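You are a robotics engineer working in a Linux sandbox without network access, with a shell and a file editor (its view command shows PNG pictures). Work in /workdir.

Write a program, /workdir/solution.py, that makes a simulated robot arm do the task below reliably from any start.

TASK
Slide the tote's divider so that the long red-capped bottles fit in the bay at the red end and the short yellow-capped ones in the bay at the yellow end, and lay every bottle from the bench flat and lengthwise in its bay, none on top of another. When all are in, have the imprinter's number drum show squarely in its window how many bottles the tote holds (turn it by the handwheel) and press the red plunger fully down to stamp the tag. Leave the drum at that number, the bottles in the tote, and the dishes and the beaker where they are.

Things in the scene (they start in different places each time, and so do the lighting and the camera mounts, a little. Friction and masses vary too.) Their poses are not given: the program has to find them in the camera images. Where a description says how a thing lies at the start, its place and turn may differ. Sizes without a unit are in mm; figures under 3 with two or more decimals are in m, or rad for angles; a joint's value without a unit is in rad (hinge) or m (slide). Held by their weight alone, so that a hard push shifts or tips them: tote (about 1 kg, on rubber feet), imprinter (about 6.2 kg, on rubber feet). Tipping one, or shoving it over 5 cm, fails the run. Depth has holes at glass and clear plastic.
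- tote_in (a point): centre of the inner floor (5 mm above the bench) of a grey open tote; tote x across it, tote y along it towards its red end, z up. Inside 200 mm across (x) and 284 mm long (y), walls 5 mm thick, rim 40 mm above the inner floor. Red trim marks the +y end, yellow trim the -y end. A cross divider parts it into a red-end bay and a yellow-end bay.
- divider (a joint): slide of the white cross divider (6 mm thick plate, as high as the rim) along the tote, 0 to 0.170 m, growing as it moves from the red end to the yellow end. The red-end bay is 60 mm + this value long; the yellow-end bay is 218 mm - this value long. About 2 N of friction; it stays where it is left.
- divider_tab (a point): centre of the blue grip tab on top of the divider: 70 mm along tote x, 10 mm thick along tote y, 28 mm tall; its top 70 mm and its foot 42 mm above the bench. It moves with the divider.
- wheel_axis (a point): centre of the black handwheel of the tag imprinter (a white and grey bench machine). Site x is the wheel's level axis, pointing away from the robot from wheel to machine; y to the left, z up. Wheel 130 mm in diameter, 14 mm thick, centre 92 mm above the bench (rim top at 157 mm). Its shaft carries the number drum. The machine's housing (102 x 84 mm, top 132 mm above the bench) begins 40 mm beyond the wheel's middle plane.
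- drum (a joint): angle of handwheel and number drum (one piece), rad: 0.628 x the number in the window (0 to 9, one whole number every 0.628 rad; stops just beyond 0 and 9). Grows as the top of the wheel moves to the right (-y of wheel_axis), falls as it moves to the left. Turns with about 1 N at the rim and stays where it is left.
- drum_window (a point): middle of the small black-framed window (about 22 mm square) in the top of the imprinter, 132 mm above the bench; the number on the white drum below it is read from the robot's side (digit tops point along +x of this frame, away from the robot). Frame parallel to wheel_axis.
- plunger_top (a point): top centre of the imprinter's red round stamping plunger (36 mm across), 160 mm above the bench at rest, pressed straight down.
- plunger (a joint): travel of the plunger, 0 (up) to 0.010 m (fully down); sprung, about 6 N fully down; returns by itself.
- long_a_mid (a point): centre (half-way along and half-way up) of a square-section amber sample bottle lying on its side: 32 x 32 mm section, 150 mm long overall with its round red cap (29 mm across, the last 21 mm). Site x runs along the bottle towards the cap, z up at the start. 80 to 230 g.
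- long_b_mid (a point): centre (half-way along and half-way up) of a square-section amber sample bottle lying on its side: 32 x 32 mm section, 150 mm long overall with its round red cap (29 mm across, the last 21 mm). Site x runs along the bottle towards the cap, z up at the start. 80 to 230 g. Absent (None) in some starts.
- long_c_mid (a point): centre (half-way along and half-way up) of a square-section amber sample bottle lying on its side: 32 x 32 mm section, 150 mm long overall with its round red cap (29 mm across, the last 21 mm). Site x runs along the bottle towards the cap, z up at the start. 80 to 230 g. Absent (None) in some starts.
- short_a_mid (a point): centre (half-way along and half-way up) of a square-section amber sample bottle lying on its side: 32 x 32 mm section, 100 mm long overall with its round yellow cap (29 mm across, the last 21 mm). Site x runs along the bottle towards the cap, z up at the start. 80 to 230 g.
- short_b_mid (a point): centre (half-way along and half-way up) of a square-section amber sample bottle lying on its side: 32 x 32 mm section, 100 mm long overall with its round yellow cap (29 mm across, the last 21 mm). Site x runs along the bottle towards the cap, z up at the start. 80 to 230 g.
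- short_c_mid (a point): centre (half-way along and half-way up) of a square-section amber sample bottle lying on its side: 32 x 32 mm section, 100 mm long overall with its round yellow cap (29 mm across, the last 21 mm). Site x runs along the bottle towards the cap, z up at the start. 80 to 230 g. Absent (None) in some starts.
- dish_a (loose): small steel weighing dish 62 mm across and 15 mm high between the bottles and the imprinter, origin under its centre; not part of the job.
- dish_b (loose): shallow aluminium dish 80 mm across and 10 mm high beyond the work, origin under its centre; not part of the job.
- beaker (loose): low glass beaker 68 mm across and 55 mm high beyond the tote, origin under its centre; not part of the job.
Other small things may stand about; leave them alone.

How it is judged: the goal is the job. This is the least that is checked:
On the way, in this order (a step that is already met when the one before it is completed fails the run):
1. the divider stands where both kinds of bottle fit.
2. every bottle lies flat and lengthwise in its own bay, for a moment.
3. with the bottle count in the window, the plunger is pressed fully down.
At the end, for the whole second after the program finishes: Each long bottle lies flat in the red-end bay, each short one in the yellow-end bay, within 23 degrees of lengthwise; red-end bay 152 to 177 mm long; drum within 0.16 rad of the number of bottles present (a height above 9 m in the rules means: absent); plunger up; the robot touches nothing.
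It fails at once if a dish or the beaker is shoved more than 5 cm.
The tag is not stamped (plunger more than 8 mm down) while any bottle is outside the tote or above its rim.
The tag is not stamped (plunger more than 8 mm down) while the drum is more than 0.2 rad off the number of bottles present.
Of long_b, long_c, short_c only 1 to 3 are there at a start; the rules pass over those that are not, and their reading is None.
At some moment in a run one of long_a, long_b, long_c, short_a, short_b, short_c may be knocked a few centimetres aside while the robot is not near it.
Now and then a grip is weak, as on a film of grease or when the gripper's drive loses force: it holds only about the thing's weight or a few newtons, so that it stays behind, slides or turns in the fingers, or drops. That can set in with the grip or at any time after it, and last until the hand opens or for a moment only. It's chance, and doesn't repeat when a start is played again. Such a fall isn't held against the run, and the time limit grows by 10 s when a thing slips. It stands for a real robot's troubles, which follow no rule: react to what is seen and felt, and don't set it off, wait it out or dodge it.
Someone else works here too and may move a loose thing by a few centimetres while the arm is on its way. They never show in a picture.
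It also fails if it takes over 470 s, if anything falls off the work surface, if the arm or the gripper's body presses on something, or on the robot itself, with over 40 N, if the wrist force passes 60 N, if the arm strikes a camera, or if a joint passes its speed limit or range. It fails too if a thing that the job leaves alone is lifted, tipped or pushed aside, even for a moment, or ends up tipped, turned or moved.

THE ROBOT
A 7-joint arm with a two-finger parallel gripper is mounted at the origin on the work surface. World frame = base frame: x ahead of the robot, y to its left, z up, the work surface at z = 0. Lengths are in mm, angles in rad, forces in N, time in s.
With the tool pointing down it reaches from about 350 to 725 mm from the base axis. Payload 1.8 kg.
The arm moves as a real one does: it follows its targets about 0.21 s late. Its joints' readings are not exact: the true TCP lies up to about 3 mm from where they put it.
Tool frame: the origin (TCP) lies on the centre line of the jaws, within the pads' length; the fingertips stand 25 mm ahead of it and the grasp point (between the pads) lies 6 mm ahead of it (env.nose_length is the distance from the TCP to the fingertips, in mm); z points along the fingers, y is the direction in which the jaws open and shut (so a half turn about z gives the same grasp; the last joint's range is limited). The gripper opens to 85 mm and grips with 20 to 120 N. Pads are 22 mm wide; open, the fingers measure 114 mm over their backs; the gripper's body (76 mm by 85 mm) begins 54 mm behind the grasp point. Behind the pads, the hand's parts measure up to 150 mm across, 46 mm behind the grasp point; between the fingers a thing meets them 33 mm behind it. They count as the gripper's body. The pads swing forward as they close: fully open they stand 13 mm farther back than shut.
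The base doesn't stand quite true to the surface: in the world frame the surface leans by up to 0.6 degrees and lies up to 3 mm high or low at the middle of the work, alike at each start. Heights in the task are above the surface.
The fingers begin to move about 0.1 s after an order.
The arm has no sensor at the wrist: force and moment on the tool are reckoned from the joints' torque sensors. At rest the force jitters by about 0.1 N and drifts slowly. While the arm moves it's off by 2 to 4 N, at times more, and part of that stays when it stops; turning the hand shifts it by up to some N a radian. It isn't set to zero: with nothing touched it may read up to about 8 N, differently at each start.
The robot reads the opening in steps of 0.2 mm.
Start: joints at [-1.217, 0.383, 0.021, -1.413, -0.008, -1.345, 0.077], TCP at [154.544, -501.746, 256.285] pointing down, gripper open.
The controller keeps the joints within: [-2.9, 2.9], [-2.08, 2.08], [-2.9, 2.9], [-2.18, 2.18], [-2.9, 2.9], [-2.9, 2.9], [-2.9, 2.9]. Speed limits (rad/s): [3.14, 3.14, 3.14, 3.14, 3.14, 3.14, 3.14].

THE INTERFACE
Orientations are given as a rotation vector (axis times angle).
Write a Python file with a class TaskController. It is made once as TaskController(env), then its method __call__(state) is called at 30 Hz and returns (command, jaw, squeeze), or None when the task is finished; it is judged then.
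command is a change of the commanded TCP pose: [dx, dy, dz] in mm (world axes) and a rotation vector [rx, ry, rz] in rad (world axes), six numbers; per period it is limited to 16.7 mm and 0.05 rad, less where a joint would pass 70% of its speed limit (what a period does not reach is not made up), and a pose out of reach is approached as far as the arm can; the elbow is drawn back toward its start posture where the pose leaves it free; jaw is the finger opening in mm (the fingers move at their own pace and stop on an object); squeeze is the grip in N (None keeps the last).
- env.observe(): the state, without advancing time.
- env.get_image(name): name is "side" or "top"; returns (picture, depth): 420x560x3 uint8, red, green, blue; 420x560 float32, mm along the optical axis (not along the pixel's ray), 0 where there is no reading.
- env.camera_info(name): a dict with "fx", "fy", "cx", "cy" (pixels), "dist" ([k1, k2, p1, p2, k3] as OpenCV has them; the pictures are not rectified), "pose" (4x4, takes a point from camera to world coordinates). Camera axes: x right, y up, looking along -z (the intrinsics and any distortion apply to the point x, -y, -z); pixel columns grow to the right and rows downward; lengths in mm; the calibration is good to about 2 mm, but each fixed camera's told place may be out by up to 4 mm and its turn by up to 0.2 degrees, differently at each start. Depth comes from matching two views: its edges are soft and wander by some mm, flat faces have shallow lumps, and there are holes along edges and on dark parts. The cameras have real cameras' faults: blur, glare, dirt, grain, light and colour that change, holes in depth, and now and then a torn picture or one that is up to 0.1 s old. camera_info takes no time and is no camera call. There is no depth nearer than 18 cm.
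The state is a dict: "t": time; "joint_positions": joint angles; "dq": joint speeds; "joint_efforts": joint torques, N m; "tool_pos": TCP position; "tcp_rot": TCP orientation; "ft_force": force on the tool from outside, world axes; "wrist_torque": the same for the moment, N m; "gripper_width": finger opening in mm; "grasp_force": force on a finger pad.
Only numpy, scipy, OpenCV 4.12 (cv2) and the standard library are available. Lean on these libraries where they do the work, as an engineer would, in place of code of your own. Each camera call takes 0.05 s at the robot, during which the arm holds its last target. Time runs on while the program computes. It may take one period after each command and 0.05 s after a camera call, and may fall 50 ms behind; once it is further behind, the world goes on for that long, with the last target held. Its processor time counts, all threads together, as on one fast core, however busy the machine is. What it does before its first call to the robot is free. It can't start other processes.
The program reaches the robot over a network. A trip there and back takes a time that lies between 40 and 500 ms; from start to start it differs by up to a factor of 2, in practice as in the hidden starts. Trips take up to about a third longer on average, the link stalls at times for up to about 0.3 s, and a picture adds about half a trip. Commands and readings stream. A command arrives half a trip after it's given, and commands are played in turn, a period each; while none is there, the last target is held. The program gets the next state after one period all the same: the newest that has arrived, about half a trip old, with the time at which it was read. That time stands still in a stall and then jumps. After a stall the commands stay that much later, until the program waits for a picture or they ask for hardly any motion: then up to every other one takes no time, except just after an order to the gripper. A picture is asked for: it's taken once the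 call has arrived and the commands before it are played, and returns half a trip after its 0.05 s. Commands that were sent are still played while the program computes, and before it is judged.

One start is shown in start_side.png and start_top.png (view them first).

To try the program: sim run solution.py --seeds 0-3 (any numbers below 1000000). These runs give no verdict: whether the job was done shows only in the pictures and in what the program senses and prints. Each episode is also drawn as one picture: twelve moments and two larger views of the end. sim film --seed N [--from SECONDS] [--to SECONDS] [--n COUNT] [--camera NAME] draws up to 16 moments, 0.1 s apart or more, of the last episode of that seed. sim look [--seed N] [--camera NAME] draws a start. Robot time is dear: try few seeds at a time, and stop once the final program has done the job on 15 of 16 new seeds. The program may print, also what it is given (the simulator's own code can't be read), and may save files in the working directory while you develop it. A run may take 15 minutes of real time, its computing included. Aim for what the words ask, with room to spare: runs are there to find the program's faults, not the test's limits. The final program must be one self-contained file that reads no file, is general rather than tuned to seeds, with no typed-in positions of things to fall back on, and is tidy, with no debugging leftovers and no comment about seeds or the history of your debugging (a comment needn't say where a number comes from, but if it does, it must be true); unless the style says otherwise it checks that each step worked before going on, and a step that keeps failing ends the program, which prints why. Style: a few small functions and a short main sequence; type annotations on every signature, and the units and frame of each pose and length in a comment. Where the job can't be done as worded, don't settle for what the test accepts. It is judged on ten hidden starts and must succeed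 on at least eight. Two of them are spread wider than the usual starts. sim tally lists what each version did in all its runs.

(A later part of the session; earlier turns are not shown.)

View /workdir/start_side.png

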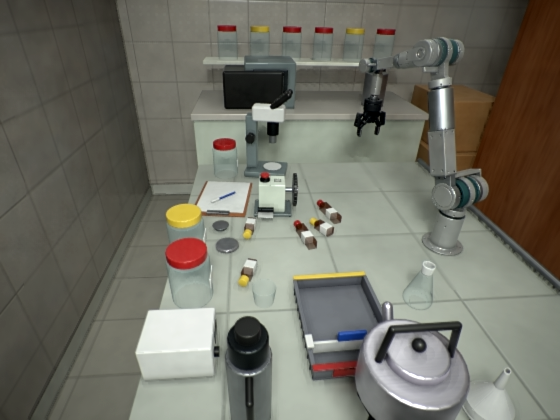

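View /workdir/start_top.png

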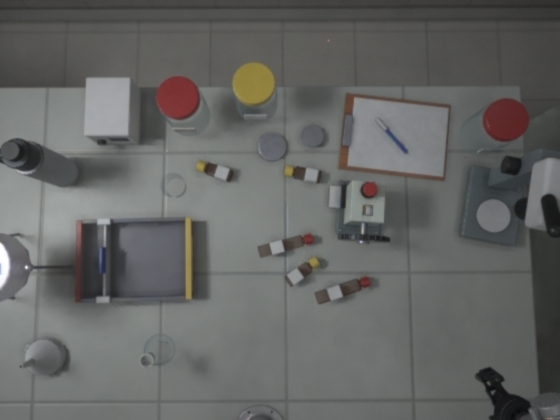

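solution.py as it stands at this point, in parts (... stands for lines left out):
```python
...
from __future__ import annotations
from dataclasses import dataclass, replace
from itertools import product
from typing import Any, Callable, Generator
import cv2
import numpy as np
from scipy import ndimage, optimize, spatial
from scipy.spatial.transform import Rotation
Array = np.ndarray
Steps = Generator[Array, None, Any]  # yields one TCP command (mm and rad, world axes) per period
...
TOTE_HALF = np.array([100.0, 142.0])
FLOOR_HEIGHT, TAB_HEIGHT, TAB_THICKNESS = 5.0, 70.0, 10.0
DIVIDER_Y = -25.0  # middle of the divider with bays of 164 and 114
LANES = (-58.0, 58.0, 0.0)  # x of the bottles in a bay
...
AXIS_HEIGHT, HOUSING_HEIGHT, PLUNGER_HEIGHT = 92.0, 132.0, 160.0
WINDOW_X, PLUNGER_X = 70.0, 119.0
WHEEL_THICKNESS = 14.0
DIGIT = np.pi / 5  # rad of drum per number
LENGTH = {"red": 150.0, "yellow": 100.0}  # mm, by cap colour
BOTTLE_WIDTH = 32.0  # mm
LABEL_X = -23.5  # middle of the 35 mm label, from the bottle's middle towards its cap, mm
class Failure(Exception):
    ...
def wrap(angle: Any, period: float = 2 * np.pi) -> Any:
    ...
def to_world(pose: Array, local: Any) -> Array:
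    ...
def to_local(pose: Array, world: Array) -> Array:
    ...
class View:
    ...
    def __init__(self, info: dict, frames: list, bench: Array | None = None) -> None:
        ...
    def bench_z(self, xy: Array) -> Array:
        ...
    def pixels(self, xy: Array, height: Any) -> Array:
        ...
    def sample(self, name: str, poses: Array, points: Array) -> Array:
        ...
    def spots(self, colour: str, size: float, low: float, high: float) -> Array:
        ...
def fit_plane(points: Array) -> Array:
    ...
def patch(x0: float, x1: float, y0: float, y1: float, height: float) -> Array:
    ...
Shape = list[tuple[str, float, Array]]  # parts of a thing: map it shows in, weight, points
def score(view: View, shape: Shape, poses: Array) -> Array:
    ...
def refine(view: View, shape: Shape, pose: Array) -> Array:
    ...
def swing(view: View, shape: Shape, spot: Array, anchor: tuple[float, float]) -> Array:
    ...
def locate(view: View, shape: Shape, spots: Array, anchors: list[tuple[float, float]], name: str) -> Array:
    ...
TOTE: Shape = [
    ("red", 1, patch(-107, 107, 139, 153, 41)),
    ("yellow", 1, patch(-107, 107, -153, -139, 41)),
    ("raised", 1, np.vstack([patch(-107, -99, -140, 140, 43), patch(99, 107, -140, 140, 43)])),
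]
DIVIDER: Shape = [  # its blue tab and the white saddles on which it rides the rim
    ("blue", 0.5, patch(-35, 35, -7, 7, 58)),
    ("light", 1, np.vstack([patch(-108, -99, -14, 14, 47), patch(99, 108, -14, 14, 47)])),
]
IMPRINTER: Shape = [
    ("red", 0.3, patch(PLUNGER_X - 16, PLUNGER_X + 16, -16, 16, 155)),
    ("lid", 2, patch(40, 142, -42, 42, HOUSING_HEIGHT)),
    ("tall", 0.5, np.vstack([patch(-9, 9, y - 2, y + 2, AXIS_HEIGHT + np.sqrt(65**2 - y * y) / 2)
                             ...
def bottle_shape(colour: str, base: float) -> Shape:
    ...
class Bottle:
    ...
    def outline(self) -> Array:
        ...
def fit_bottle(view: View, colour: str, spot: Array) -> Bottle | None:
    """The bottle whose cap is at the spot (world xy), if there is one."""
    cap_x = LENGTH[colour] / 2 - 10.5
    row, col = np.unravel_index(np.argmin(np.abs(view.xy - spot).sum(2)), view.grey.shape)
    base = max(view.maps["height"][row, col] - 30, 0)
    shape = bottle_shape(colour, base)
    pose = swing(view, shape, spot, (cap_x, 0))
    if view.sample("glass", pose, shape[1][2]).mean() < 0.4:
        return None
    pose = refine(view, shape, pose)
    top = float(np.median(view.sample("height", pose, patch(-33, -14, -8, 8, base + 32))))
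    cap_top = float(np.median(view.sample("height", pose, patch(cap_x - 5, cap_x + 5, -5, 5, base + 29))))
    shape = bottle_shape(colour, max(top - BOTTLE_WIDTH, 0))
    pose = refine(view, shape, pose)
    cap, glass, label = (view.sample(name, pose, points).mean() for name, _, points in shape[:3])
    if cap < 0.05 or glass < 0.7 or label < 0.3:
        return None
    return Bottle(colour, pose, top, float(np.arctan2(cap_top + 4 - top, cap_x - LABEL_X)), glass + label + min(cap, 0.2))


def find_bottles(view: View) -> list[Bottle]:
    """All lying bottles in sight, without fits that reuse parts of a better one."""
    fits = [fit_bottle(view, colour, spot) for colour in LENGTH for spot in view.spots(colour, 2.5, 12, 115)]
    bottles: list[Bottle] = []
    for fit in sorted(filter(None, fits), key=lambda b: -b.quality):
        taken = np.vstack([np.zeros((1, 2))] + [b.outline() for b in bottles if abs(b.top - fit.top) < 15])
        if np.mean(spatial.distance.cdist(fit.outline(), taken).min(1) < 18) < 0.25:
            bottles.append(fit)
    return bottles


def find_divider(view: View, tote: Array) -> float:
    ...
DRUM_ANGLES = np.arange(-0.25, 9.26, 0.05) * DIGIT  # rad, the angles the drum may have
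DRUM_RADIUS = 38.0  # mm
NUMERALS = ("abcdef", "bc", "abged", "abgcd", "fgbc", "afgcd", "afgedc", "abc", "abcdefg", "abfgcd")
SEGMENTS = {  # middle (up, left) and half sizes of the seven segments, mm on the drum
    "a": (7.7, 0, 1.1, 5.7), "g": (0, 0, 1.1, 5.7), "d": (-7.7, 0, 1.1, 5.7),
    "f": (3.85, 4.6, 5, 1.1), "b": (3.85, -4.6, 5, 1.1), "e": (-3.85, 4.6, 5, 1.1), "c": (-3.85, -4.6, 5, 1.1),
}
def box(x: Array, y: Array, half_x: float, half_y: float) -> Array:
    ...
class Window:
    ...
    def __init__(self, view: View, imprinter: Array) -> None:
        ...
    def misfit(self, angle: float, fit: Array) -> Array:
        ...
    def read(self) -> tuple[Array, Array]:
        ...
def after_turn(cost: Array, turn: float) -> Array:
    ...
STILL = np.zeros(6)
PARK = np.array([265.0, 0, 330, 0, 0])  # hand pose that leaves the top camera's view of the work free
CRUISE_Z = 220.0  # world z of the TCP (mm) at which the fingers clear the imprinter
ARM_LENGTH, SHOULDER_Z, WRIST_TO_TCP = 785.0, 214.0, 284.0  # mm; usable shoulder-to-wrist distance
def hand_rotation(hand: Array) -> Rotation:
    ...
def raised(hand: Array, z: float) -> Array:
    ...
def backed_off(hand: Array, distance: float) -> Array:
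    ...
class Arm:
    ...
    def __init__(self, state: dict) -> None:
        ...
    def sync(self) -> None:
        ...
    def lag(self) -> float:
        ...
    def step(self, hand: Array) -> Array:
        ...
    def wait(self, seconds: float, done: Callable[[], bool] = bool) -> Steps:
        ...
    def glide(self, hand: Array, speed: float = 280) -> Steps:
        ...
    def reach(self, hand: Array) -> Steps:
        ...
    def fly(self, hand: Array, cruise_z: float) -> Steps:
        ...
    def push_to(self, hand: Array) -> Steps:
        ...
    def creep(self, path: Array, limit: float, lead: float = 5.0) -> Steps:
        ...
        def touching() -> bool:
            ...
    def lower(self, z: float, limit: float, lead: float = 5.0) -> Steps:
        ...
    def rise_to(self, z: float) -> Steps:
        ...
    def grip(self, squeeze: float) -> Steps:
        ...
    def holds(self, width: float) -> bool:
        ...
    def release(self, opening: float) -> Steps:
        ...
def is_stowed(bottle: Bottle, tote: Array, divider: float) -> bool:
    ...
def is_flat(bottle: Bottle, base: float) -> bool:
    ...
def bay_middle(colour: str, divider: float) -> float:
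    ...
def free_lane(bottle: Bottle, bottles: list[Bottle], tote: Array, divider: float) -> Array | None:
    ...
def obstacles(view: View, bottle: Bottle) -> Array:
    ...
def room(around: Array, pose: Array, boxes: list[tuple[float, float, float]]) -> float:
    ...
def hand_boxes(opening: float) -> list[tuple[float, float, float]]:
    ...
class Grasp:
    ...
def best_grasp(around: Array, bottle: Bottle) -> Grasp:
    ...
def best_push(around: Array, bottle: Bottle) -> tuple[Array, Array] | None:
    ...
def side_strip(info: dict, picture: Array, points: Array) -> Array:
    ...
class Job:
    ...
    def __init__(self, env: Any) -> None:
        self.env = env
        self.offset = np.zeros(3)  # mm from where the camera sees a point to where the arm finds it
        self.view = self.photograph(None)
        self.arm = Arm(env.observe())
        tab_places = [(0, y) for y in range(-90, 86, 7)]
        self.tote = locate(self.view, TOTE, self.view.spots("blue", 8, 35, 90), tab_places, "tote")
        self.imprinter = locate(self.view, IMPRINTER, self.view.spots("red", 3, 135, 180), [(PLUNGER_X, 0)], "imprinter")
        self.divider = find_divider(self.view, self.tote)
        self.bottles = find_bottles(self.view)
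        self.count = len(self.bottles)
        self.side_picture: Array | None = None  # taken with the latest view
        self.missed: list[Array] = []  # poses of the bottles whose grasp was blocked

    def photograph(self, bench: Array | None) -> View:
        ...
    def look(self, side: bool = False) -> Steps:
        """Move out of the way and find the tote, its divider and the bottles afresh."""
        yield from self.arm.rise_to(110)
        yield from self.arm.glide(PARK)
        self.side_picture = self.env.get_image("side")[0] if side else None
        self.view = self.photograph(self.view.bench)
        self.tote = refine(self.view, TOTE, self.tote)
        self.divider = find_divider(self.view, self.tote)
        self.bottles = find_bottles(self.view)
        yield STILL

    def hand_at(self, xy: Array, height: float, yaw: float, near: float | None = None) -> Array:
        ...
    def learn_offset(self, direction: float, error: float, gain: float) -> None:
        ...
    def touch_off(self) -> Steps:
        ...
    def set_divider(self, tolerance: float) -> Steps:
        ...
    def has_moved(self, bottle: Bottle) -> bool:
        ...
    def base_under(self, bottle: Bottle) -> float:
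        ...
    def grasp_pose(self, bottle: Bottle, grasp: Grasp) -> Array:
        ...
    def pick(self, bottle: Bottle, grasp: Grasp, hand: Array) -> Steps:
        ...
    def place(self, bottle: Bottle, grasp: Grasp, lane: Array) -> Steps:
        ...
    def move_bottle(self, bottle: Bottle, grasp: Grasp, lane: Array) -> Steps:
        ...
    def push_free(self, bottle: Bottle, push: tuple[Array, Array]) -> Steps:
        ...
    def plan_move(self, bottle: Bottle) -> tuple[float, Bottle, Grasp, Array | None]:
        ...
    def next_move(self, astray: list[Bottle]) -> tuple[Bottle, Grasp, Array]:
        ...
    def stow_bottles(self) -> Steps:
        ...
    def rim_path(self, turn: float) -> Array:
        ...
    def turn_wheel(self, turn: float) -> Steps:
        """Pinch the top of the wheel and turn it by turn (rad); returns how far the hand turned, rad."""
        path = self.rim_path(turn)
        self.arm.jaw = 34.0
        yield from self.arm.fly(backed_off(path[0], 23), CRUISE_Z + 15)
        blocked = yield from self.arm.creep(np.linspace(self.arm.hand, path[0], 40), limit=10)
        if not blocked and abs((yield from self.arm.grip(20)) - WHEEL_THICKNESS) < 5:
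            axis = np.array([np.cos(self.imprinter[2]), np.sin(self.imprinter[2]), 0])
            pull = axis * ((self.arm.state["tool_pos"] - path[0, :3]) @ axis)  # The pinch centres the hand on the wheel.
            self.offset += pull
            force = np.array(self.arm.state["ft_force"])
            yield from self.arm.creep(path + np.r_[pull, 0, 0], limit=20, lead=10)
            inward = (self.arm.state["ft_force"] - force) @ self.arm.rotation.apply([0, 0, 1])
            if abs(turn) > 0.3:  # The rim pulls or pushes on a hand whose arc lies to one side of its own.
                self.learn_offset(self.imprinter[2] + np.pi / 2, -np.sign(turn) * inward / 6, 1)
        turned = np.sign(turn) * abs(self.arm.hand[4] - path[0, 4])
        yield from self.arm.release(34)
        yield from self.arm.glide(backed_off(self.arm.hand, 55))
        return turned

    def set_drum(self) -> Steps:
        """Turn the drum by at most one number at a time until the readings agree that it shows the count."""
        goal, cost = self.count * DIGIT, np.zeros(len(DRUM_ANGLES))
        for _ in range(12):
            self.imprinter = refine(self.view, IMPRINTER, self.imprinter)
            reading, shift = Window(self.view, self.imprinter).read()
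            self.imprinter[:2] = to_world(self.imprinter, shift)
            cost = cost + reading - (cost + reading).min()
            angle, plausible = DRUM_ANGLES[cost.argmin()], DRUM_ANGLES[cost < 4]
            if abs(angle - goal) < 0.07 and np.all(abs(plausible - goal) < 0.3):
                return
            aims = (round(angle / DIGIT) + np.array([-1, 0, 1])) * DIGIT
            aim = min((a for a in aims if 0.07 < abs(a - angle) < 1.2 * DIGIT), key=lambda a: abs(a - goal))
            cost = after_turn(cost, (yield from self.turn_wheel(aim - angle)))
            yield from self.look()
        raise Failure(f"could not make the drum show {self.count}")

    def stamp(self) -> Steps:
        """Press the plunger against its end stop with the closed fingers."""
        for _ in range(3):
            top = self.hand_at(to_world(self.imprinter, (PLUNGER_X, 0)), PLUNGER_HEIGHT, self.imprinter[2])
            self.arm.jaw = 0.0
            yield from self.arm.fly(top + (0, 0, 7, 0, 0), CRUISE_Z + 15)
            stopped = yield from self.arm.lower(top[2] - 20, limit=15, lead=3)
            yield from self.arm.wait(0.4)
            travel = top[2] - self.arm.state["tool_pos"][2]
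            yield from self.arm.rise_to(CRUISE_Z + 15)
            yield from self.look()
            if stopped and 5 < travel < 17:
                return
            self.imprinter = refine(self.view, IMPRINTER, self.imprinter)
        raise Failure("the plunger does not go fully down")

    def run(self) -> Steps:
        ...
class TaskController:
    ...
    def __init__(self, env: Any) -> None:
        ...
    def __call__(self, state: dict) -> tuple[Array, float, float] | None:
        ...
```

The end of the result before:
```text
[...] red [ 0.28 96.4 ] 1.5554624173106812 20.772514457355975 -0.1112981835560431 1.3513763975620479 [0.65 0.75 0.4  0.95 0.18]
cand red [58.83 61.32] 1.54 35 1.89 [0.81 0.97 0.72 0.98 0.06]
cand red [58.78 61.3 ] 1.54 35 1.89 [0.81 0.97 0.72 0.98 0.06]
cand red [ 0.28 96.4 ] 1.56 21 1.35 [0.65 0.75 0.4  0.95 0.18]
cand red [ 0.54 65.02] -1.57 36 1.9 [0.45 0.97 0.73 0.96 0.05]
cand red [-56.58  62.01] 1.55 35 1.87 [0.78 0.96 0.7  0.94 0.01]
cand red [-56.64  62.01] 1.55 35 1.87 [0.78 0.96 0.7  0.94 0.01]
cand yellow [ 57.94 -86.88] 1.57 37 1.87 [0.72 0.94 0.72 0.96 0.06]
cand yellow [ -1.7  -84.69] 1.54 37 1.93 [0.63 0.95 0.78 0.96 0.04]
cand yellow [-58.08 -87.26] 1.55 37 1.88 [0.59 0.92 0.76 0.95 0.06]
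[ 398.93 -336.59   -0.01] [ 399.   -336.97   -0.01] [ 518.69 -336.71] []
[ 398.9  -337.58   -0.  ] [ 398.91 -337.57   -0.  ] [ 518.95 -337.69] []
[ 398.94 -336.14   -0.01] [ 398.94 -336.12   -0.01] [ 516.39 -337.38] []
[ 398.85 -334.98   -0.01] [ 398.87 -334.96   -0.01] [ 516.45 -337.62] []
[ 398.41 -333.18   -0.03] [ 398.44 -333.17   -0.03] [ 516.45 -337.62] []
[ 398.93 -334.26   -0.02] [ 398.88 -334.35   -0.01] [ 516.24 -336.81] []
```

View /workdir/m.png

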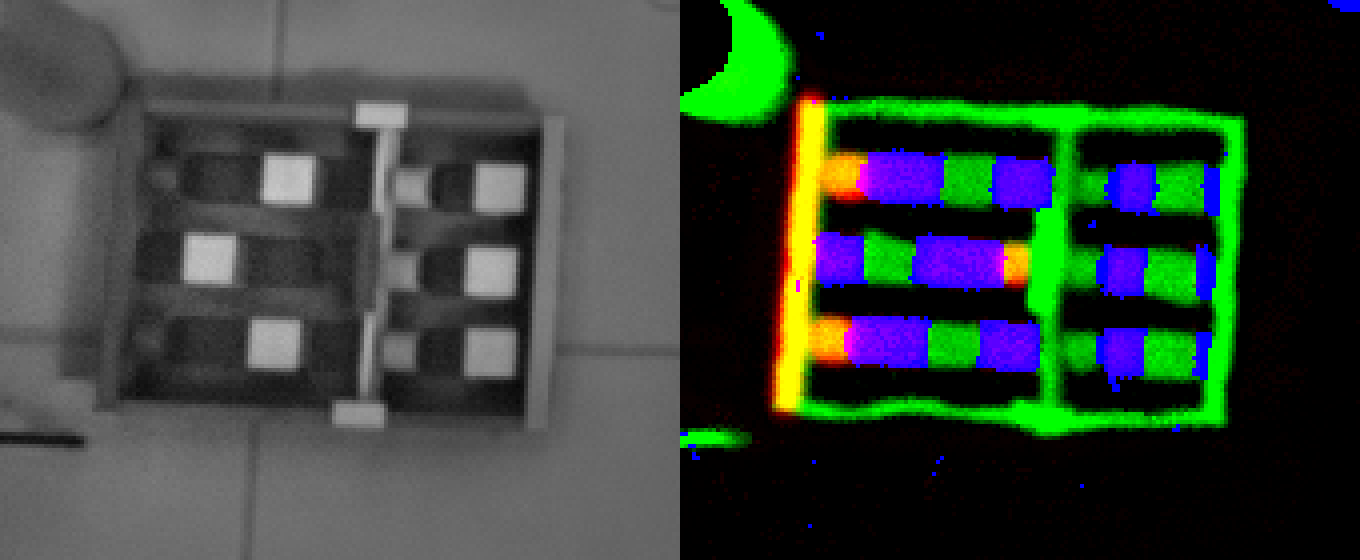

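```bash
cd /workdir; python3 - <<'E'
s=open('solution.py').read()
def rep(a,b):
    global s
    assert s.count(a)==1,(s.count(a),a); s=s.replace(a,b)
rep("if abs(b.top - fit.top) < 15]","if fit.top < b.top + 15]")
rep("glass < 0.7 or label < 0.3:","glass < 0.7 or label < 0.3 or top < 24:")
rep("limit=20, lead=10","limit=25, lead=10"); rep("inward / 6, 1)","inward / 6, 0.6)")
rep('''        self.divider = find_divider(self.view, self.tote)
        self.bottles = find_bottles(self.view)
        yield STILL''','''        self.divider = find_divider(self.view, self.tote)
        self.bottles = find_bottles(self.view)
        self.imprinter += 0.3 * (refine(self.view, IMPRINTER, self.imprinter) - self.imprinter)  # Depth edges wander.
        yield STILL''')
rep('''            self.imprinter = refine(self.view, IMPRINTER, self.imprinter)
            reading''','''            reading''')
rep('''            self.imprinter = refine(self.view, IMPRINTER, self.imprinter)
        raise''','''        raise''')
rep("find the tote, its divider and the bottles afresh.\"\"\"","find everything afresh; side adds a side picture for has_moved().\"\"\"")
open('solution.py','w').write(s)
E
cat > inj.py <<'E'

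_pl = Job.place; N = [0]
def _place(j, b, g, lane):
    N[0] += 1; f = FAULTS.get(N[0])
    if f is None: return (yield from _pl(j, b, g, lane))
    _say('INJECT', f)
    if f[0] == 'shift': return (yield from _pl(j, b, g, lane + f[1]))
    hand = j.hand_at(to_world(j.tote, f[1]), FLOOR_HEIGHT + 85, j.tote[2] + np.pi / 2 + f[2], j.arm.hand[3])
    yield from j.arm.fly(hand, hand[2]); yield from j.arm.release(50); return False
Job.place = _place
Job.set_drum = Job.stamp = lambda j: iter(())
E
mk(){ (cat solution.py devtail.py inj.py; echo "FAULTS=$2") > $1.py; }
mk f1 "{1:('shift',(0,20)),3:('shift',(0,-12))}"; mk f2 "{2:('drop',(-50,60),0.5),4:('drop',(20,-25),0.3)}"; mk f3 "{1:('drop',(80,60),0.1),3:('drop',(-100,-70),1.2)}"; mk f4 "{1:('drop',(-25,-85),0.0),3:('drop',(0,-90),1.5)}"
rm -f logs/v*
sim run f1.py --seeds 7 > o1.txt & sim run f2.py --seeds 5 > o2.txt & sim run f3.py --seeds 4 > o3.txt & sim run f4.py --seeds 3 > o4.txt; wait; cat o1.txt o2.txt o3.txt o4.txt | sed 's/look \[[^]]*\]/look/' | cut -c1-190
```

```text
seed 7: ran (165.35 s, 2.91 s of it while the program computed)
  peaks (forces smoothed over 0.04 s; joint_speed as a share of its limit): {'wrist_N': 31.2, 'joint_speed': 0.53}; upsets: ['long_b knocked at 29.2 s']
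  printed:
       1.8 start [496.95 321.75  -0.1 ] 27.25 [ 427.12 -408.15   -0.35] y(211,-385,-1.08|33,-0.02) r(26,-623,0.97|32,0.01) r(207,-421,-0.56|32,0.01) y(59,-386,1.00|31,0.05)
    id 496_321
       6.8    SYNC [265.   0. 330.   0.   0.] 4.680992446356801
      14.6    creep True dF [-1.26 -2.57  7.53] z 29.5 lag 3.2
      14.6 touch [ 0.    0.   -0.16]
      28.1 look -27.25 [ 0.   0.  -0.2] y(213,-357,-1.07|32,-0.03) r(208,-393,-0.56|33,0.01) r(28,-595,0.97|31,0.01) y(61,-358,1.01|32,0.01)
      38.6 pick red [668.91 -32.08  -2.23] off -8 open 60 room 8.0 True 31.374 33.4
      38.6 INJECT ('shift', (0, 20))
      45.6    creep True dF [-2.86 -1.71 11.71] z 61.3 lag 13.5
      45.6 place [-58.    78.88] False 31.374 36.5
      51.9 look -27.0 [ 0.2  2.2 -0.2] r(-55,11,0.05|65,-0.27) r(-14,-627,0.87|33,0.01) y(213,-358,-1.08|32,-0.00) y(61,-358,1.01|32,0.03)
      64.5 pick red [448.2  396.7   -1.62] off -8 open 60 room 8.0 True 31.185000000000002 35.6
      72.8    creep False dF [0.36 1.39 8.97] z 41.8 lag 1.5
      72.8 place [-58.  59.] True 31.185000000000002 36.5
      78.8 look -27.0 [ 0.2  2.2 -0.2] r*(-57,1,0.02|38,-0.00) r(-15,-627,0.87|32,0.01) y(212,-358,-1.07|31,-0.03) y(60,-358,1.01|32,0.02)
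      89.1 pick red [ 423.69 -241.67   -0.8 ] off -8 open 60 room 8.0 True 31.374 32.2
      89.1 INJECT ('shift', (0, -12))
      96.0    creep True dF [ 0.71  1.94 13.63] z 63.8 lag 12.6
      96.0 place [ 0. 47.] False 31.374 35.3
     102.6 look -34.5 [-0.2  2.2 -0.2] r*(-58,5,0.03|37,0.01) r*(3,-8,-0.00|36,0.05) y(213,-354,-1.08|32,-0.01) y(60,-354,1.01|31,0.04)
     115.7 look -25.0 [-0.2  2.2 -0.2] r*(-58,0,0.02|38,0.00) y(213,-359,-1.09|31,-0.02) r*(3,-6,0.00|38,0.13) y(61,-359,1.01|31,0.05)
     125.8 pick yellow [ 511.23 -126.47    2.47] off -8 open 60 room 8.0 True 31.374 33.0
     133.4 place [  0. -85.] True 31.374 33.0
     139.2 look -24.5 [-0.2  2.1 -0.2] r*(-58,0,0.03|38,0.01) y*(0,0,-0.02|36,0.02) y(213,-359,-1.07|33,-0.02) r*(3,-6,-0.01|36,0.12)
     149.9 pick yellow [ 662.56 -141.42   -2.75] off -8 open 60 room 8.0 True 31.374 34.5
     157.6 place [ 58.   -84.75] True 31.374 34.5
     163.6 look -24.75 [-0.3  2.1 -0.2] y*(0,-0,-0.03|39,0.01) r*(-58,0,0.03|38,0.01) y*(58,-1,0.00|38,-0.01) r*(3,-6,-0.00|36,0.13)
    Done: 4 bottles stowed, tag stamped.
seed 7 drawn, picture: /workdir/pics/film_46_7.png
1 run
seed 5: ran (290.3 s, 5.67 s of it while the program computed)
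  peaks (forces smoothed over 0.04 s; joint_speed as a share of its limit): {'wrist_N': 16.22, 'joint_speed': 0.47}; upsets: ['short_b knocked at 54.2 s']
  printed:
       2.2 start [624.73 176.09  -0.09] 44.25 [ 398.94 -336.82   -0.  ] r(32,-458,1.14|33,0.01) y(79,-212,-0.61|32,-0.01) y(-193,-326,0.46|32,-0.02) r(-85,-354,-0.23|29,0.04)
    id 624_176
       7.3    SYNC [265.   0. 330.   0.   0.] 4.638108453679051
      15.1    creep True dF [-4.05 -1.35  7.  ] z 30.1 lag 3.1
      15.1 touch [0.   0.   1.49]
      30.1 look -25.75 [0.  0.  1.5] y(79,-177,-0.61|32,0.01) r(33,-423,1.15|31,0.03) r(-85,-319,-0.23|30,0.01) y(-192,-291,0.48|33,0.00)
      41.8 pick red [516.89 -74.89  -1.89] off -8 open 60 room 8.0 True 31.374 32.0
      49.3 place [-58.    59.62] True 31.374 32.0
      56.3 look -25.75 [0.1 1.  1.5] r*(-55,2,-0.01|36,0.02) y(79,-177,-0.61|32,-0.05) r(32,-423,1.14|33,0.01)
      68.2 pick yellow [680.3  -92.4    0.87] off -8 open 60 room 8.0 True 31.374 33.9
      68.2 INJECT ('drop', (-50, 60), 0.5)
      78.8 look -25.75 [-2.2  1.2  1.5] r*(-58,2,-0.02|36,0.05) y(78,162,-0.15|37,-0.01) r(31,-423,1.13|34,-0.02) y(-175,-323,0.47|32,-0.02)
      90.7 pick yellow [ 414.77 -216.01    1.95] off 7 open 60 room 8.0 True 31.374 33.1
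      99.3 place [-58.   -85.38] True 31.374 33.1
     106.4 look -25.75 [-2.2  1.2  1.5] r*(-58,2,-0.01|36,0.04) y*(-58,-1,0.07|37,0.04) y(77,162,-0.15|37,-0.02) r(32,-423,1.14|33,-0.01)
     118.2 pick red [ 624.52 -189.     -0.52] off -8 open 60 room 8.0 True 31.374 33.7
     118.2 INJECT ('drop', (20, -25), 0.3)
     127.5 look -26.25 [-2.5  1.2  1.5] r(22,-94,0.29|102,0.00) r*(-57,2,-0.01|36,0.04) y*(-57,-1,0.08|36,0.06) y(79,162,-0.16|36,0.00)
     142.4 pick red [643.87 139.32  -1.37] off -8 open 60 room 8.0 True 31.374 35.7
     150.0 place [ 0.   59.38] True 31.374 35.7
     156.8 look -26.0 [-2.5  1.2  1.5] r*(-57,2,-0.01|34,0.05) y*(-57,-1,0.06|36,0.07) y(78,162,-0.15|36,-0.04) r*(0,1,0.00|34,0.05)
     170.8    creep False dF [ 3.24 -0.6   7.71] z 39.5 lag 1.3
     171.7 pick yellow [709.   245.48   1.34] off -8 open 60 room -10.5 False 39.312 29.2
     178.9 look -26.0 [-2.5  1.2  1.5] y(85,163,0.04|36,-0.02) r*(-2,1,-0.00|36,0.04) r*(-59,2,-0.01|35,0.02) y*(-58,-0,0.07|35,0.10)
     193.9 pick yellow [705.69 246.8    1.54] off -23 open 44 room -8.4 True 36.477000000000004 100.6
     201.7    creep True dF [ 2.62  0.47 12.09] z 44.4 lag 2.5
     201.7 place [  0.  -85.5] False 36.477000000000004 33.2
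     208.7 look 20.5 [-2.5  1.2  1.5] r(-142,-188,-0.10|39,-0.01) y(-1,-31,-0.06|37,0.02) y(-190,-183,-0.11|37,0.01)
     223.9 look 23.0 [-2.5  1.2  1.5] r(-147,-185,-0.14|37,-0.01) y(-5,-33,-0.09|36,0.00) y(-199,-179,-0.14|38,-0.03)
     239.1 look 23.0 [-2.5  1.2  1.5] r(-143,-186,-0.14|38,-0.00) y(-1,-33,-0.10|37,0.02) y(-197,-178,-0.15|37,-0.00)
     254.2 look 89.75 [-2.5  1.2  1.5] r(-198,-92,-1.57|39,-0.04) y(-171,-86,-1.53|36,0.00) y(-342,86,1.54|37,-0.01)
     271.4 look 89.75 [-2.5  1.2  1.5] r(-197,-86,1.55|38,-0.02) y(-173,-81,1.55|36,0.03) y(-340,94,1.55|37,-0.02)
     288.5 look 89.75 [-2.5  1.2  1.5] r(-198,-86,1.57|38,-0.02) y(-172,-80,-1.54|37,-0.00) y(-342,94,1.55|36,0.03)
    Stopped: the divider does not stay at its place.
seed 5 drawn, picture: /workdir/pics/film_49_5.png
1 run
seed 4: ran (337.31 s, 9.0 s of it while the program computed)
  peaks (forces smoothed over 0.04 s; joint_speed as a share of its limit): {'wrist_N': 16.05, 'joint_speed': 0.56}
  printed:
       1.6 start [515.03 341.46   0.19] 72.5 [ 425.2  -361.74    0.18] r(-58,-564,1.33|32,-0.00) y(-11,-212,1.30|31,0.03) y(23,-337,-1.06|32,-0.01) y(-147,-176,0.60|33,-0.02)
    id 515_341
       6.5    SYNC [265.   0. 330.   0.   0.] 4.675520098669454
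      13.6    creep True dF [-1.15  0.2   8.03] z 29.0 lag 3.3
      13.6 touch [0.   0.   3.51]
      28.6 look -24.75 [0.  0.  3.5] y(22,-289,-1.07|32,-0.03) y(-148,-126,0.59|33,0.02) r(-60,-515,1.34|31,0.03) y(-12,-163,1.29|31,-0.01)
      40.4 pick yellow [410.96 105.46  -0.78] off -8 open 60 room 8.0 True 31.374 32.9
      40.4 INJECT ('drop', (80, 60), 0.1)
      49.2 look -24.75 [ 0.  -0.2  3.5] y(72,127,0.11|37,-0.01) r(-60,-515,1.34|32,0.02) y(22,-289,-1.07|32,-0.00) y(-12,-163,1.30|30,0.03)
      59.8 pick yellow [608.8  -20.96   0.7 ] off -8 open 60 room 8.0 True 31.374 34.1
      66.7 place [-58.   -84.88] True 31.374 34.1
      73.0 look -24.75 [ 0.  -0.2  3.5] y*(-57,1,0.02|37,0.02) y(72,127,0.12|38,-0.01) y(-11,-163,1.29|31,0.01) r(-59,-515,1.35|30,0.03)
      83.4 pick yellow [551.29  95.98  -3.23] off -8 open 60 room 8.0 True 31.374 32.9
      83.4 INJECT ('drop', (-100, -70), 1.2)
      90.9 look -24.75 [-0.5 -0.3  3.5] y*(-57,1,0.02|38,-0.01) y(72,128,0.12|36,0.02) r(-59,-515,1.35|31,0.03) y(-188,-40,1.16|30,0.08)
     101.1 pick yellow [354.26 183.36   2.92] off -8 open 60 room 8.0 True 31.374 33.2
     108.0 place [  0.   -84.88] True 31.374 33.2
     114.0 look -24.5 [-0.5 -0.3  3.5] y*(-57,1,0.03|37,0.03) y*(0,-1,0.00|37,0.05) y(72,127,0.11|39,-0.04) r(-59,-515,1.35|31,0.02)
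     124.3 pick red [ 544.31 -116.39    3.11] off -8 open 60 room 8.0 True 31.374 33.4
     132.8 place [-58.    60.25] True 31.374 33.2
     138.8 look -24.5 [-0.6 -0.3  3.5] y*(-58,1,0.02|37,-0.00) y*(-1,-1,0.00|37,0.03) r*(-57,0,0.00|34,0.02) y(72,127,0.11|39,0.00)
     148.1    creep True dF [-3.13 -3.72  9.35] z 58.5 lag 5.4
     148.1 pick yellow [577.27 396.66  -1.26] off -13 open 44 room -4.6 False 44.037 5.1
     154.1 look -24.5 [-1.2 -0.5  3.5] y*(-57,1,0.02|38,-0.00) y*(-0,-0,0.01|37,0.02) y(72,126,0.09|40,-0.07) r*(-57,0,0.00|33,0.04)
     163.0    creep True dF [-1.94 -2.53  9.87] z 58.6 lag 5.1
     163.0 pick yellow [577.17 396.22  -1.28] off -8 open 44 room -9.8 False 44.037 4.3
     169.1 look -24.5 [-1.2 -0.5  3.5] y*(-57,1,0.01|38,-0.01) y*(0,-0,0.01|37,0.04) r*(-57,-1,0.01|35,0.00) y(72,127,0.12|38,-0.03)
     177.9    creep True dF [-3.76 -4.75  8.39] z 58.5 lag 5.0
     177.9 pick yellow [577.16 397.07  -1.26] off -18 open 44 room -14.8 False 44.037 4.3
     184.1 look -24.5 [-1.2 -0.5  3.5] r*(-57,-0,0.00|35,0.01) y*(-58,1,0.01|36,0.02) y*(-0,-0,-0.00|36,0.03) y(72,127,0.10|39,-0.03)
     193.1    creep True dF [-3.33 -3.11  9.27] z 58.5 lag 5.1
     193.1 pick yellow [577.22 396.62  -1.27] off -18 open 44 room -19.5 False 44.037 4.1
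     199.2 look -24.5 [-1.2 -0.5  3.5] y*(-57,1,0.03|38,-0.01) r*(-58,-1,0.01|36,-0.01) y(71,127,0.11|39,-0.05) y*(0,-0,0.01|36,0.04)
     208.2    creep True dF [-3.51 -3.3   9.22] z 58.4 lag 5.5
     208.2 pick yellow [577.07 396.45  -1.27] off -13 open 44 room -24.0 False 44.037 5.8
     214.4 look -24.5 [-1.2 -0.5  3.5] y*(-58,1,0.02|38,0.02) r*(-57,-1,0.00|36,-0.01) y(71,127,0.12|39,-0.04) y*(-0,-0,0.01|36,0.04)
     223.7    creep True dF [-3.7  -3.39  9.34] z 58.5 lag 5.0
     223.7 pick yellow [577.09 396.47  -1.26] off -8 open 44 room -29.2 False 44.037 4.9
     229.7 look -24.5 [-1.2 -0.5  3.5] y*(-58,1,0.02|39,-0.03) y*(0,-0,0.00|36,0.05) r*(-57,-1,0.01|36,0.01) y(72,127,0.12|37,-0.02)
     238.6    creep True dF [-4.14 -2.62  9.09] z 58.6 lag 5.1
     238.6 pick yellow [577.16 397.16  -1.26] off -8 open 44 room -36.3 False 44.037 4.7
     244.8 look -24.5 [-1.2 -0.5  3.5] y*(-58,1,0.03|38,0.02) y*(-0,-0,0.02|37,0.05) r*(-58,-0,0.01|34,0.01) y(71,127,0.11|39,-0.03)
     253.6    creep True dF [-4.38 -0.89  9.81] z 58.5 lag 5.1
     253.6 pick yellow [577.08 396.51  -1.27] off -13 open 44 room -39.6 False 44.037 4.5
     259.8 look -24.25 [-1.2 -0.5  3.5] y*(-58,1,0.02|38,-0.02) y*(-1,-1,0.01|37,0.02) r*(-57,-0,0.01|35,0.02) y(71,127,0.12|39,-0.04)
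     268.7    creep True dF [-4.5   0.36  9.49] z 58.5 lag 5.0
     268.7 pick yellow [576.88 396.55  -1.25] off -13 open 44 room -45.7 False 44.037 4.9
     274.9 look -24.5 [-1.2 -0.5  3.5] y*(-58,1,0.02|38,-0.02) y*(-0,-1,0.02|37,0.02) r*(-57,-0,0.00|35,0.01) y(72,127,0.11|38,0.00)
     284.4    creep True dF [-6.22 -3.29  8.  ] z 58.4 lag 5.0
     284.4 pick yellow [577.15 397.03  -1.26] off -18 open 44 room -49.5 False 44.037 4.8
     290.7 look -24.5 [-1.2 -0.5  3.5] y*(-57,1,0.02|38,0.01) y*(-0,-0,0.02|37,0.05) r*(-57,-1,0.00|36,-0.00) y(72,127,0.11|37,-0.02)
     299.5    creep True dF [-3.39 -4.07  8.92] z 58.6 lag 5.1
     299.5 pick yellow [577.26 397.11  -1.27] off -13 open 44 room -55.9 False 44.037 4.3
     305.5 look -24.25 [-1.2 -0.5  3.5] y*(-0,-1,-0.00|37,0.02) y*(-58,1,0.01|38,0.01) y(71,126,0.11|40,-0.04) r*(-57,-0,0.00|35,0.00)
     314.7    creep True dF [-3.72 -3.14  9.08] z 58.4 lag 5.0
     314.7 pick yellow [576.8  396.32  -1.26] off -18 open 44 room -60.1 False 44.037 4.5
     320.7 look -24.5 [-1.2 -0.5  3.5] y*(-58,1,0.02|38,0.01) y*(-1,-0,0.01|37,0.05) y(71,126,0.11|39,-0.05) r*(-57,-0,0.00|35,0.01)
     329.5    creep True dF [-4.08 -3.24  9.26] z 58.4 lag 5.0
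     329.5 pick yellow [576.96 396.38  -1.27] off -18 open 44 room -65.0 False 44.037 4.4
     335.6 look -24.5 [-1.2 -0.5  3.5] y*(-0,-1,0.00|37,0.04) r*(-57,-1,0.00|36,-0.00) y*(-58,1,0.02|37,0.01) y(72,127,0.13|38,-0.02)
    Stopped: could not get all 4 bottles into their bays.
seed 4 drawn, picture: /workdir/pics/film_48_4.png
1 run
seed 3: ran (344.81 s, 11.53 s of it while the program computed)
  peaks (forces smoothed over 0.04 s; joint_speed as a share of its limit): {'wrist_N': 32.05, 'joint_speed': 0.58}; upsets: ['long_a was moved 25 mm at 31.8 s', 'short_b knocked at 32.2 s']
  printed:
       2.1 start [415.82 269.75   0.04] 46.0 [ 339.48 -410.06    0.32] r(185,-485,1.53|32,-0.03) r(154,-608,0.05|29,0.04) y(-0,-357,1.46|29,0.07) y(67,-156,1.30|29,0.07)
    id 415_269
       7.0    SYNC [265.   0. 330.   0.   0.] 4.727498161185039
      15.2    creep True dF [-4.67 -0.03  7.38] z 30.2 lag 3.5
      15.2 touch [ 0.    0.   -1.66]
      30.0 look -27.5 [ 0.   0.  -1.7] r(184,-448,1.54|31,-0.03) r(152,-571,0.05|30,0.03) y(66,-119,1.30|29,0.06) y(-2,-320,1.45|28,0.11)
      41.8 pick red [ 589.5  -236.06   -1.48] off -8 open 60 room 8.0 True 31.374 34.4
      41.8 INJECT ('drop', (-25, -85), 0.0)
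      51.9 look -27.5 [-0.1  2.5 -1.7] r(-22,-163,0.02|90,-0.29) y(57,-84,-1.37|30,0.06) r(172,-427,1.51|31,0.00) y(-2,-320,1.45|28,0.10)
      65.6 pick red [398.18 164.68  -1.51] off -8 open 60 room 8.0 True 31.374 35.8
      73.1 place [ 0.   58.75] True 31.374 35.7
      80.0 look -28.75 [-0.1  2.5 -1.7] r*(2,3,-0.03|35,0.05) y(57,-83,-1.37|30,0.06) y(-2,-320,1.45|29,0.10) r(173,-426,1.52|30,0.00)
      92.2 pick yellow [ 430.73 -136.26   -0.08] off -8 open 60 room 8.0 True 31.374 32.2
      92.2 INJECT ('drop', (0, -90), 1.5)
     101.3 look -28.75 [-1.4  2.5 -1.7] y(4,-32,1.56|38,-0.05) r*(2,2,-0.02|36,0.03) y(58,-83,-1.38|30,0.03) r(173,-426,1.52|30,0.00)
     112.8 pick red [603.17 -91.06  -0.01] off -8 open 60 room 8.0 True 31.374 32.6
     121.8 place [58.   58.12] True 31.374 32.6
     128.6 look -28.75 [-1.4  2.5 -1.7] y(4,-32,1.56|37,0.00) r*(59,-2,0.00|39,-0.02) r*(2,3,-0.02|35,0.05) y(57,-83,-1.36|30,0.05)
     148.1 look -28.75 [-2.   2.4 -1.7] y(-40,-28,-1.42|38,-0.00) r*(59,-2,-0.00|38,-0.02) r*(2,2,-0.02|37,0.03) y(58,-83,-1.37|30,0.04)
     148.1 PUSHED (array([493.53, 159.21]), array([442.19, 169.64])) yellow [424.75 151.1    0.03]
     169.0 look -28.5 [-2.   2.4 -1.7] y(-39,-27,-1.41|39,0.00) r*(3,2,-0.03|36,0.04) r*(59,-2,-0.00|38,0.02) y(131,-78,1.52|32,-0.01)
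     169.0 PUSHED (array([413.23,  85.66]), array([491.89, 104.99])) yellow [480.24 102.13  -2.9 ]
     180.2 pick yellow [552.86 110.3    3.12] off -8 open 60 room 8.0 True 31.374 32.9
     188.6 place [ 58.   -86.75] True 31.374 32.9
     195.3 look -28.75 [-2.   2.4 -1.7] y(-40,-28,-1.40|38,-0.00) r*(59,-1,0.00|37,-0.00) r*(2,2,-0.02|35,0.06) y*(57,-2,-0.03|37,0.01)
     203.2    creep True dF [-3.08 -1.78  9.67] z 65.7 lag 5.5
     203.2 pick yellow [380.52 153.57   0.21] off -8 open 60 room -10.3 False 60.102000000000004 4.4
     208.8 look -28.75 [-1.   2.5 -1.7] y(-40,-28,-1.40|38,-0.02) r*(59,-2,0.00|37,0.01) r*(2,3,-0.02|35,0.05) y*(56,-2,-0.03|37,-0.01)
     216.6    creep True dF [-1.48  0.43 10.19] z 65.8 lag 4.9
     216.6 pick yellow [380.48 153.93   0.21] off -8 open 60 room -15.5 False 60.102000000000004 4.8
     222.3 look -28.75 [-1.   2.5 -1.7] y(-40,-28,-1.42|38,-0.02) r*(59,-2,-0.00|39,-0.02) r*(2,2,-0.02|36,0.05) y*(56,-2,-0.03|37,-0.01)
     230.2    creep True dF [-3.11 -1.55 10.4 ] z 65.5 lag 5.2
     230.2 pick yellow [380.53 153.92   0.19] off -13 open 60 room -20.1 False 60.102000000000004 5.2
     235.7 look -28.75 [-1.   2.5 -1.7] y(-40,-28,-1.41|38,-0.02) r*(59,-2,0.00|39,-0.03) r*(2,3,-0.02|35,0.05) y*(57,-2,-0.02|37,-0.01)
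     243.4    creep True dF [-4.78  0.6  10.06] z 65.5 lag 5.3
     243.4 pick yellow [380.42 153.69   0.2 ] off -13 open 60 room -25.3 False 59.913000000000004 4.1
     249.1 look -28.75 [-1.   2.5 -1.7] y(-40,-27,-1.42|38,-0.00) r*(2,2,-0.02|37,0.00) r*(59,-1,0.01|37,-0.02) y*(57,-2,-0.02|36,0.00)
     256.7    creep True dF [-3.39 -0.27  9.66] z 65.6 lag 5.1
     256.7 pick yellow [380.42 154.21   0.19] off -13 open 60 room -30.3 False 60.102000000000004 5.7
     262.3 look -28.75 [-1.   2.5 -1.7] y(-40,-28,-1.41|38,-0.04) r*(59,-2,0.00|38,0.01) r*(2,3,-0.02|35,0.04) y*(56,-2,-0.02|38,-0.00)
     270.0    creep True dF [-1.52 -1.31 11.08] z 65.7 lag 5.5
     270.0 pick yellow [380.47 153.96   0.2 ] off -8 open 60 room -35.5 False 60.102000000000004 5.4
     275.6 look -28.75 [-1.   2.5 -1.7] y(-40,-27,-1.41|38,-0.01) r*(2,2,-0.03|36,0.04) r*(59,-1,-0.01|38,-0.01) y*(57,-2,-0.02|39,-0.05)
     283.4    creep True dF [-1.58  0.68 10.32] z 65.5 lag 5.3
     283.4 pick yellow [380.48 154.1    0.2 ] off -13 open 60 room -40.3 False 60.102000000000004 5.6
     289.3 look -28.75 [-1.   2.5 -1.7] y(-41,-28,-1.40|38,-0.01) r*(59,-2,-0.00|38,-0.01) r*(1,2,-0.02|36,0.02) y*(56,-2,-0.02|37,0.01)
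     297.1    creep True dF [-1.58 -1.1  10.21] z 65.6 lag 5.3
     297.1 pick yellow [380.45 153.41   0.22] off -8 open 60 room -45.4 False 60.102000000000004 5.1
     302.8 look -28.75 [-1.   2.5 -1.7] y(-40,-28,-1.40|39,-0.02) r*(59,-2,0.00|39,-0.02) r*(2,2,-0.03|36,0.03) y*(57,-2,-0.01|37,-0.02)
     310.7    creep True dF [-2.37 -0.14 11.41] z 65.4 lag 5.2
     310.7 pick yellow [380.57 153.28   0.21] off -8 open 60 room -50.4 False 60.102000000000004 5.6
     316.4 look -28.5 [-1.   2.5 -1.7] y(-40,-27,-1.41|38,-0.02) r*(2,2,-0.02|36,0.04) r*(59,-2,-0.00|38,-0.01) y*(56,-3,-0.02|37,0.01)
     324.2    creep True dF [-1.79  0.17 12.94] z 65.7 lag 4.9
     324.2 pick yellow [380.44 154.36   0.21] off -8 open 60 room -55.2 False 60.102000000000004 6.0
     329.7 look -28.75 [-1.   2.5 -1.7] y(-40,-28,-1.40|38,-0.02) r*(59,-1,0.00|37,-0.01) r*(2,2,-0.02|36,0.02) y*(56,-2,-0.03|37,0.01)
     337.4    creep True dF [-3.41  2.08  9.29] z 65.6 lag 5.3
     337.4 pick yellow [380.67 153.61   0.21] off -8 open 60 room -60.5 False 60.102000000000004 5.6
     343.0 look -28.75 [-1.   2.5 -1.7] y(-40,-27,-1.42|39,-0.02) r*(2,2,-0.03|37,0.04) r*(59,-2,0.01|38,0.00) y*(56,-2,-0.03|37,0.02)
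    Stopped: could not get all 4 bottles into their bays.
seed 3 drawn, picture: /workdir/pics/film_47_3.png
1 run
```

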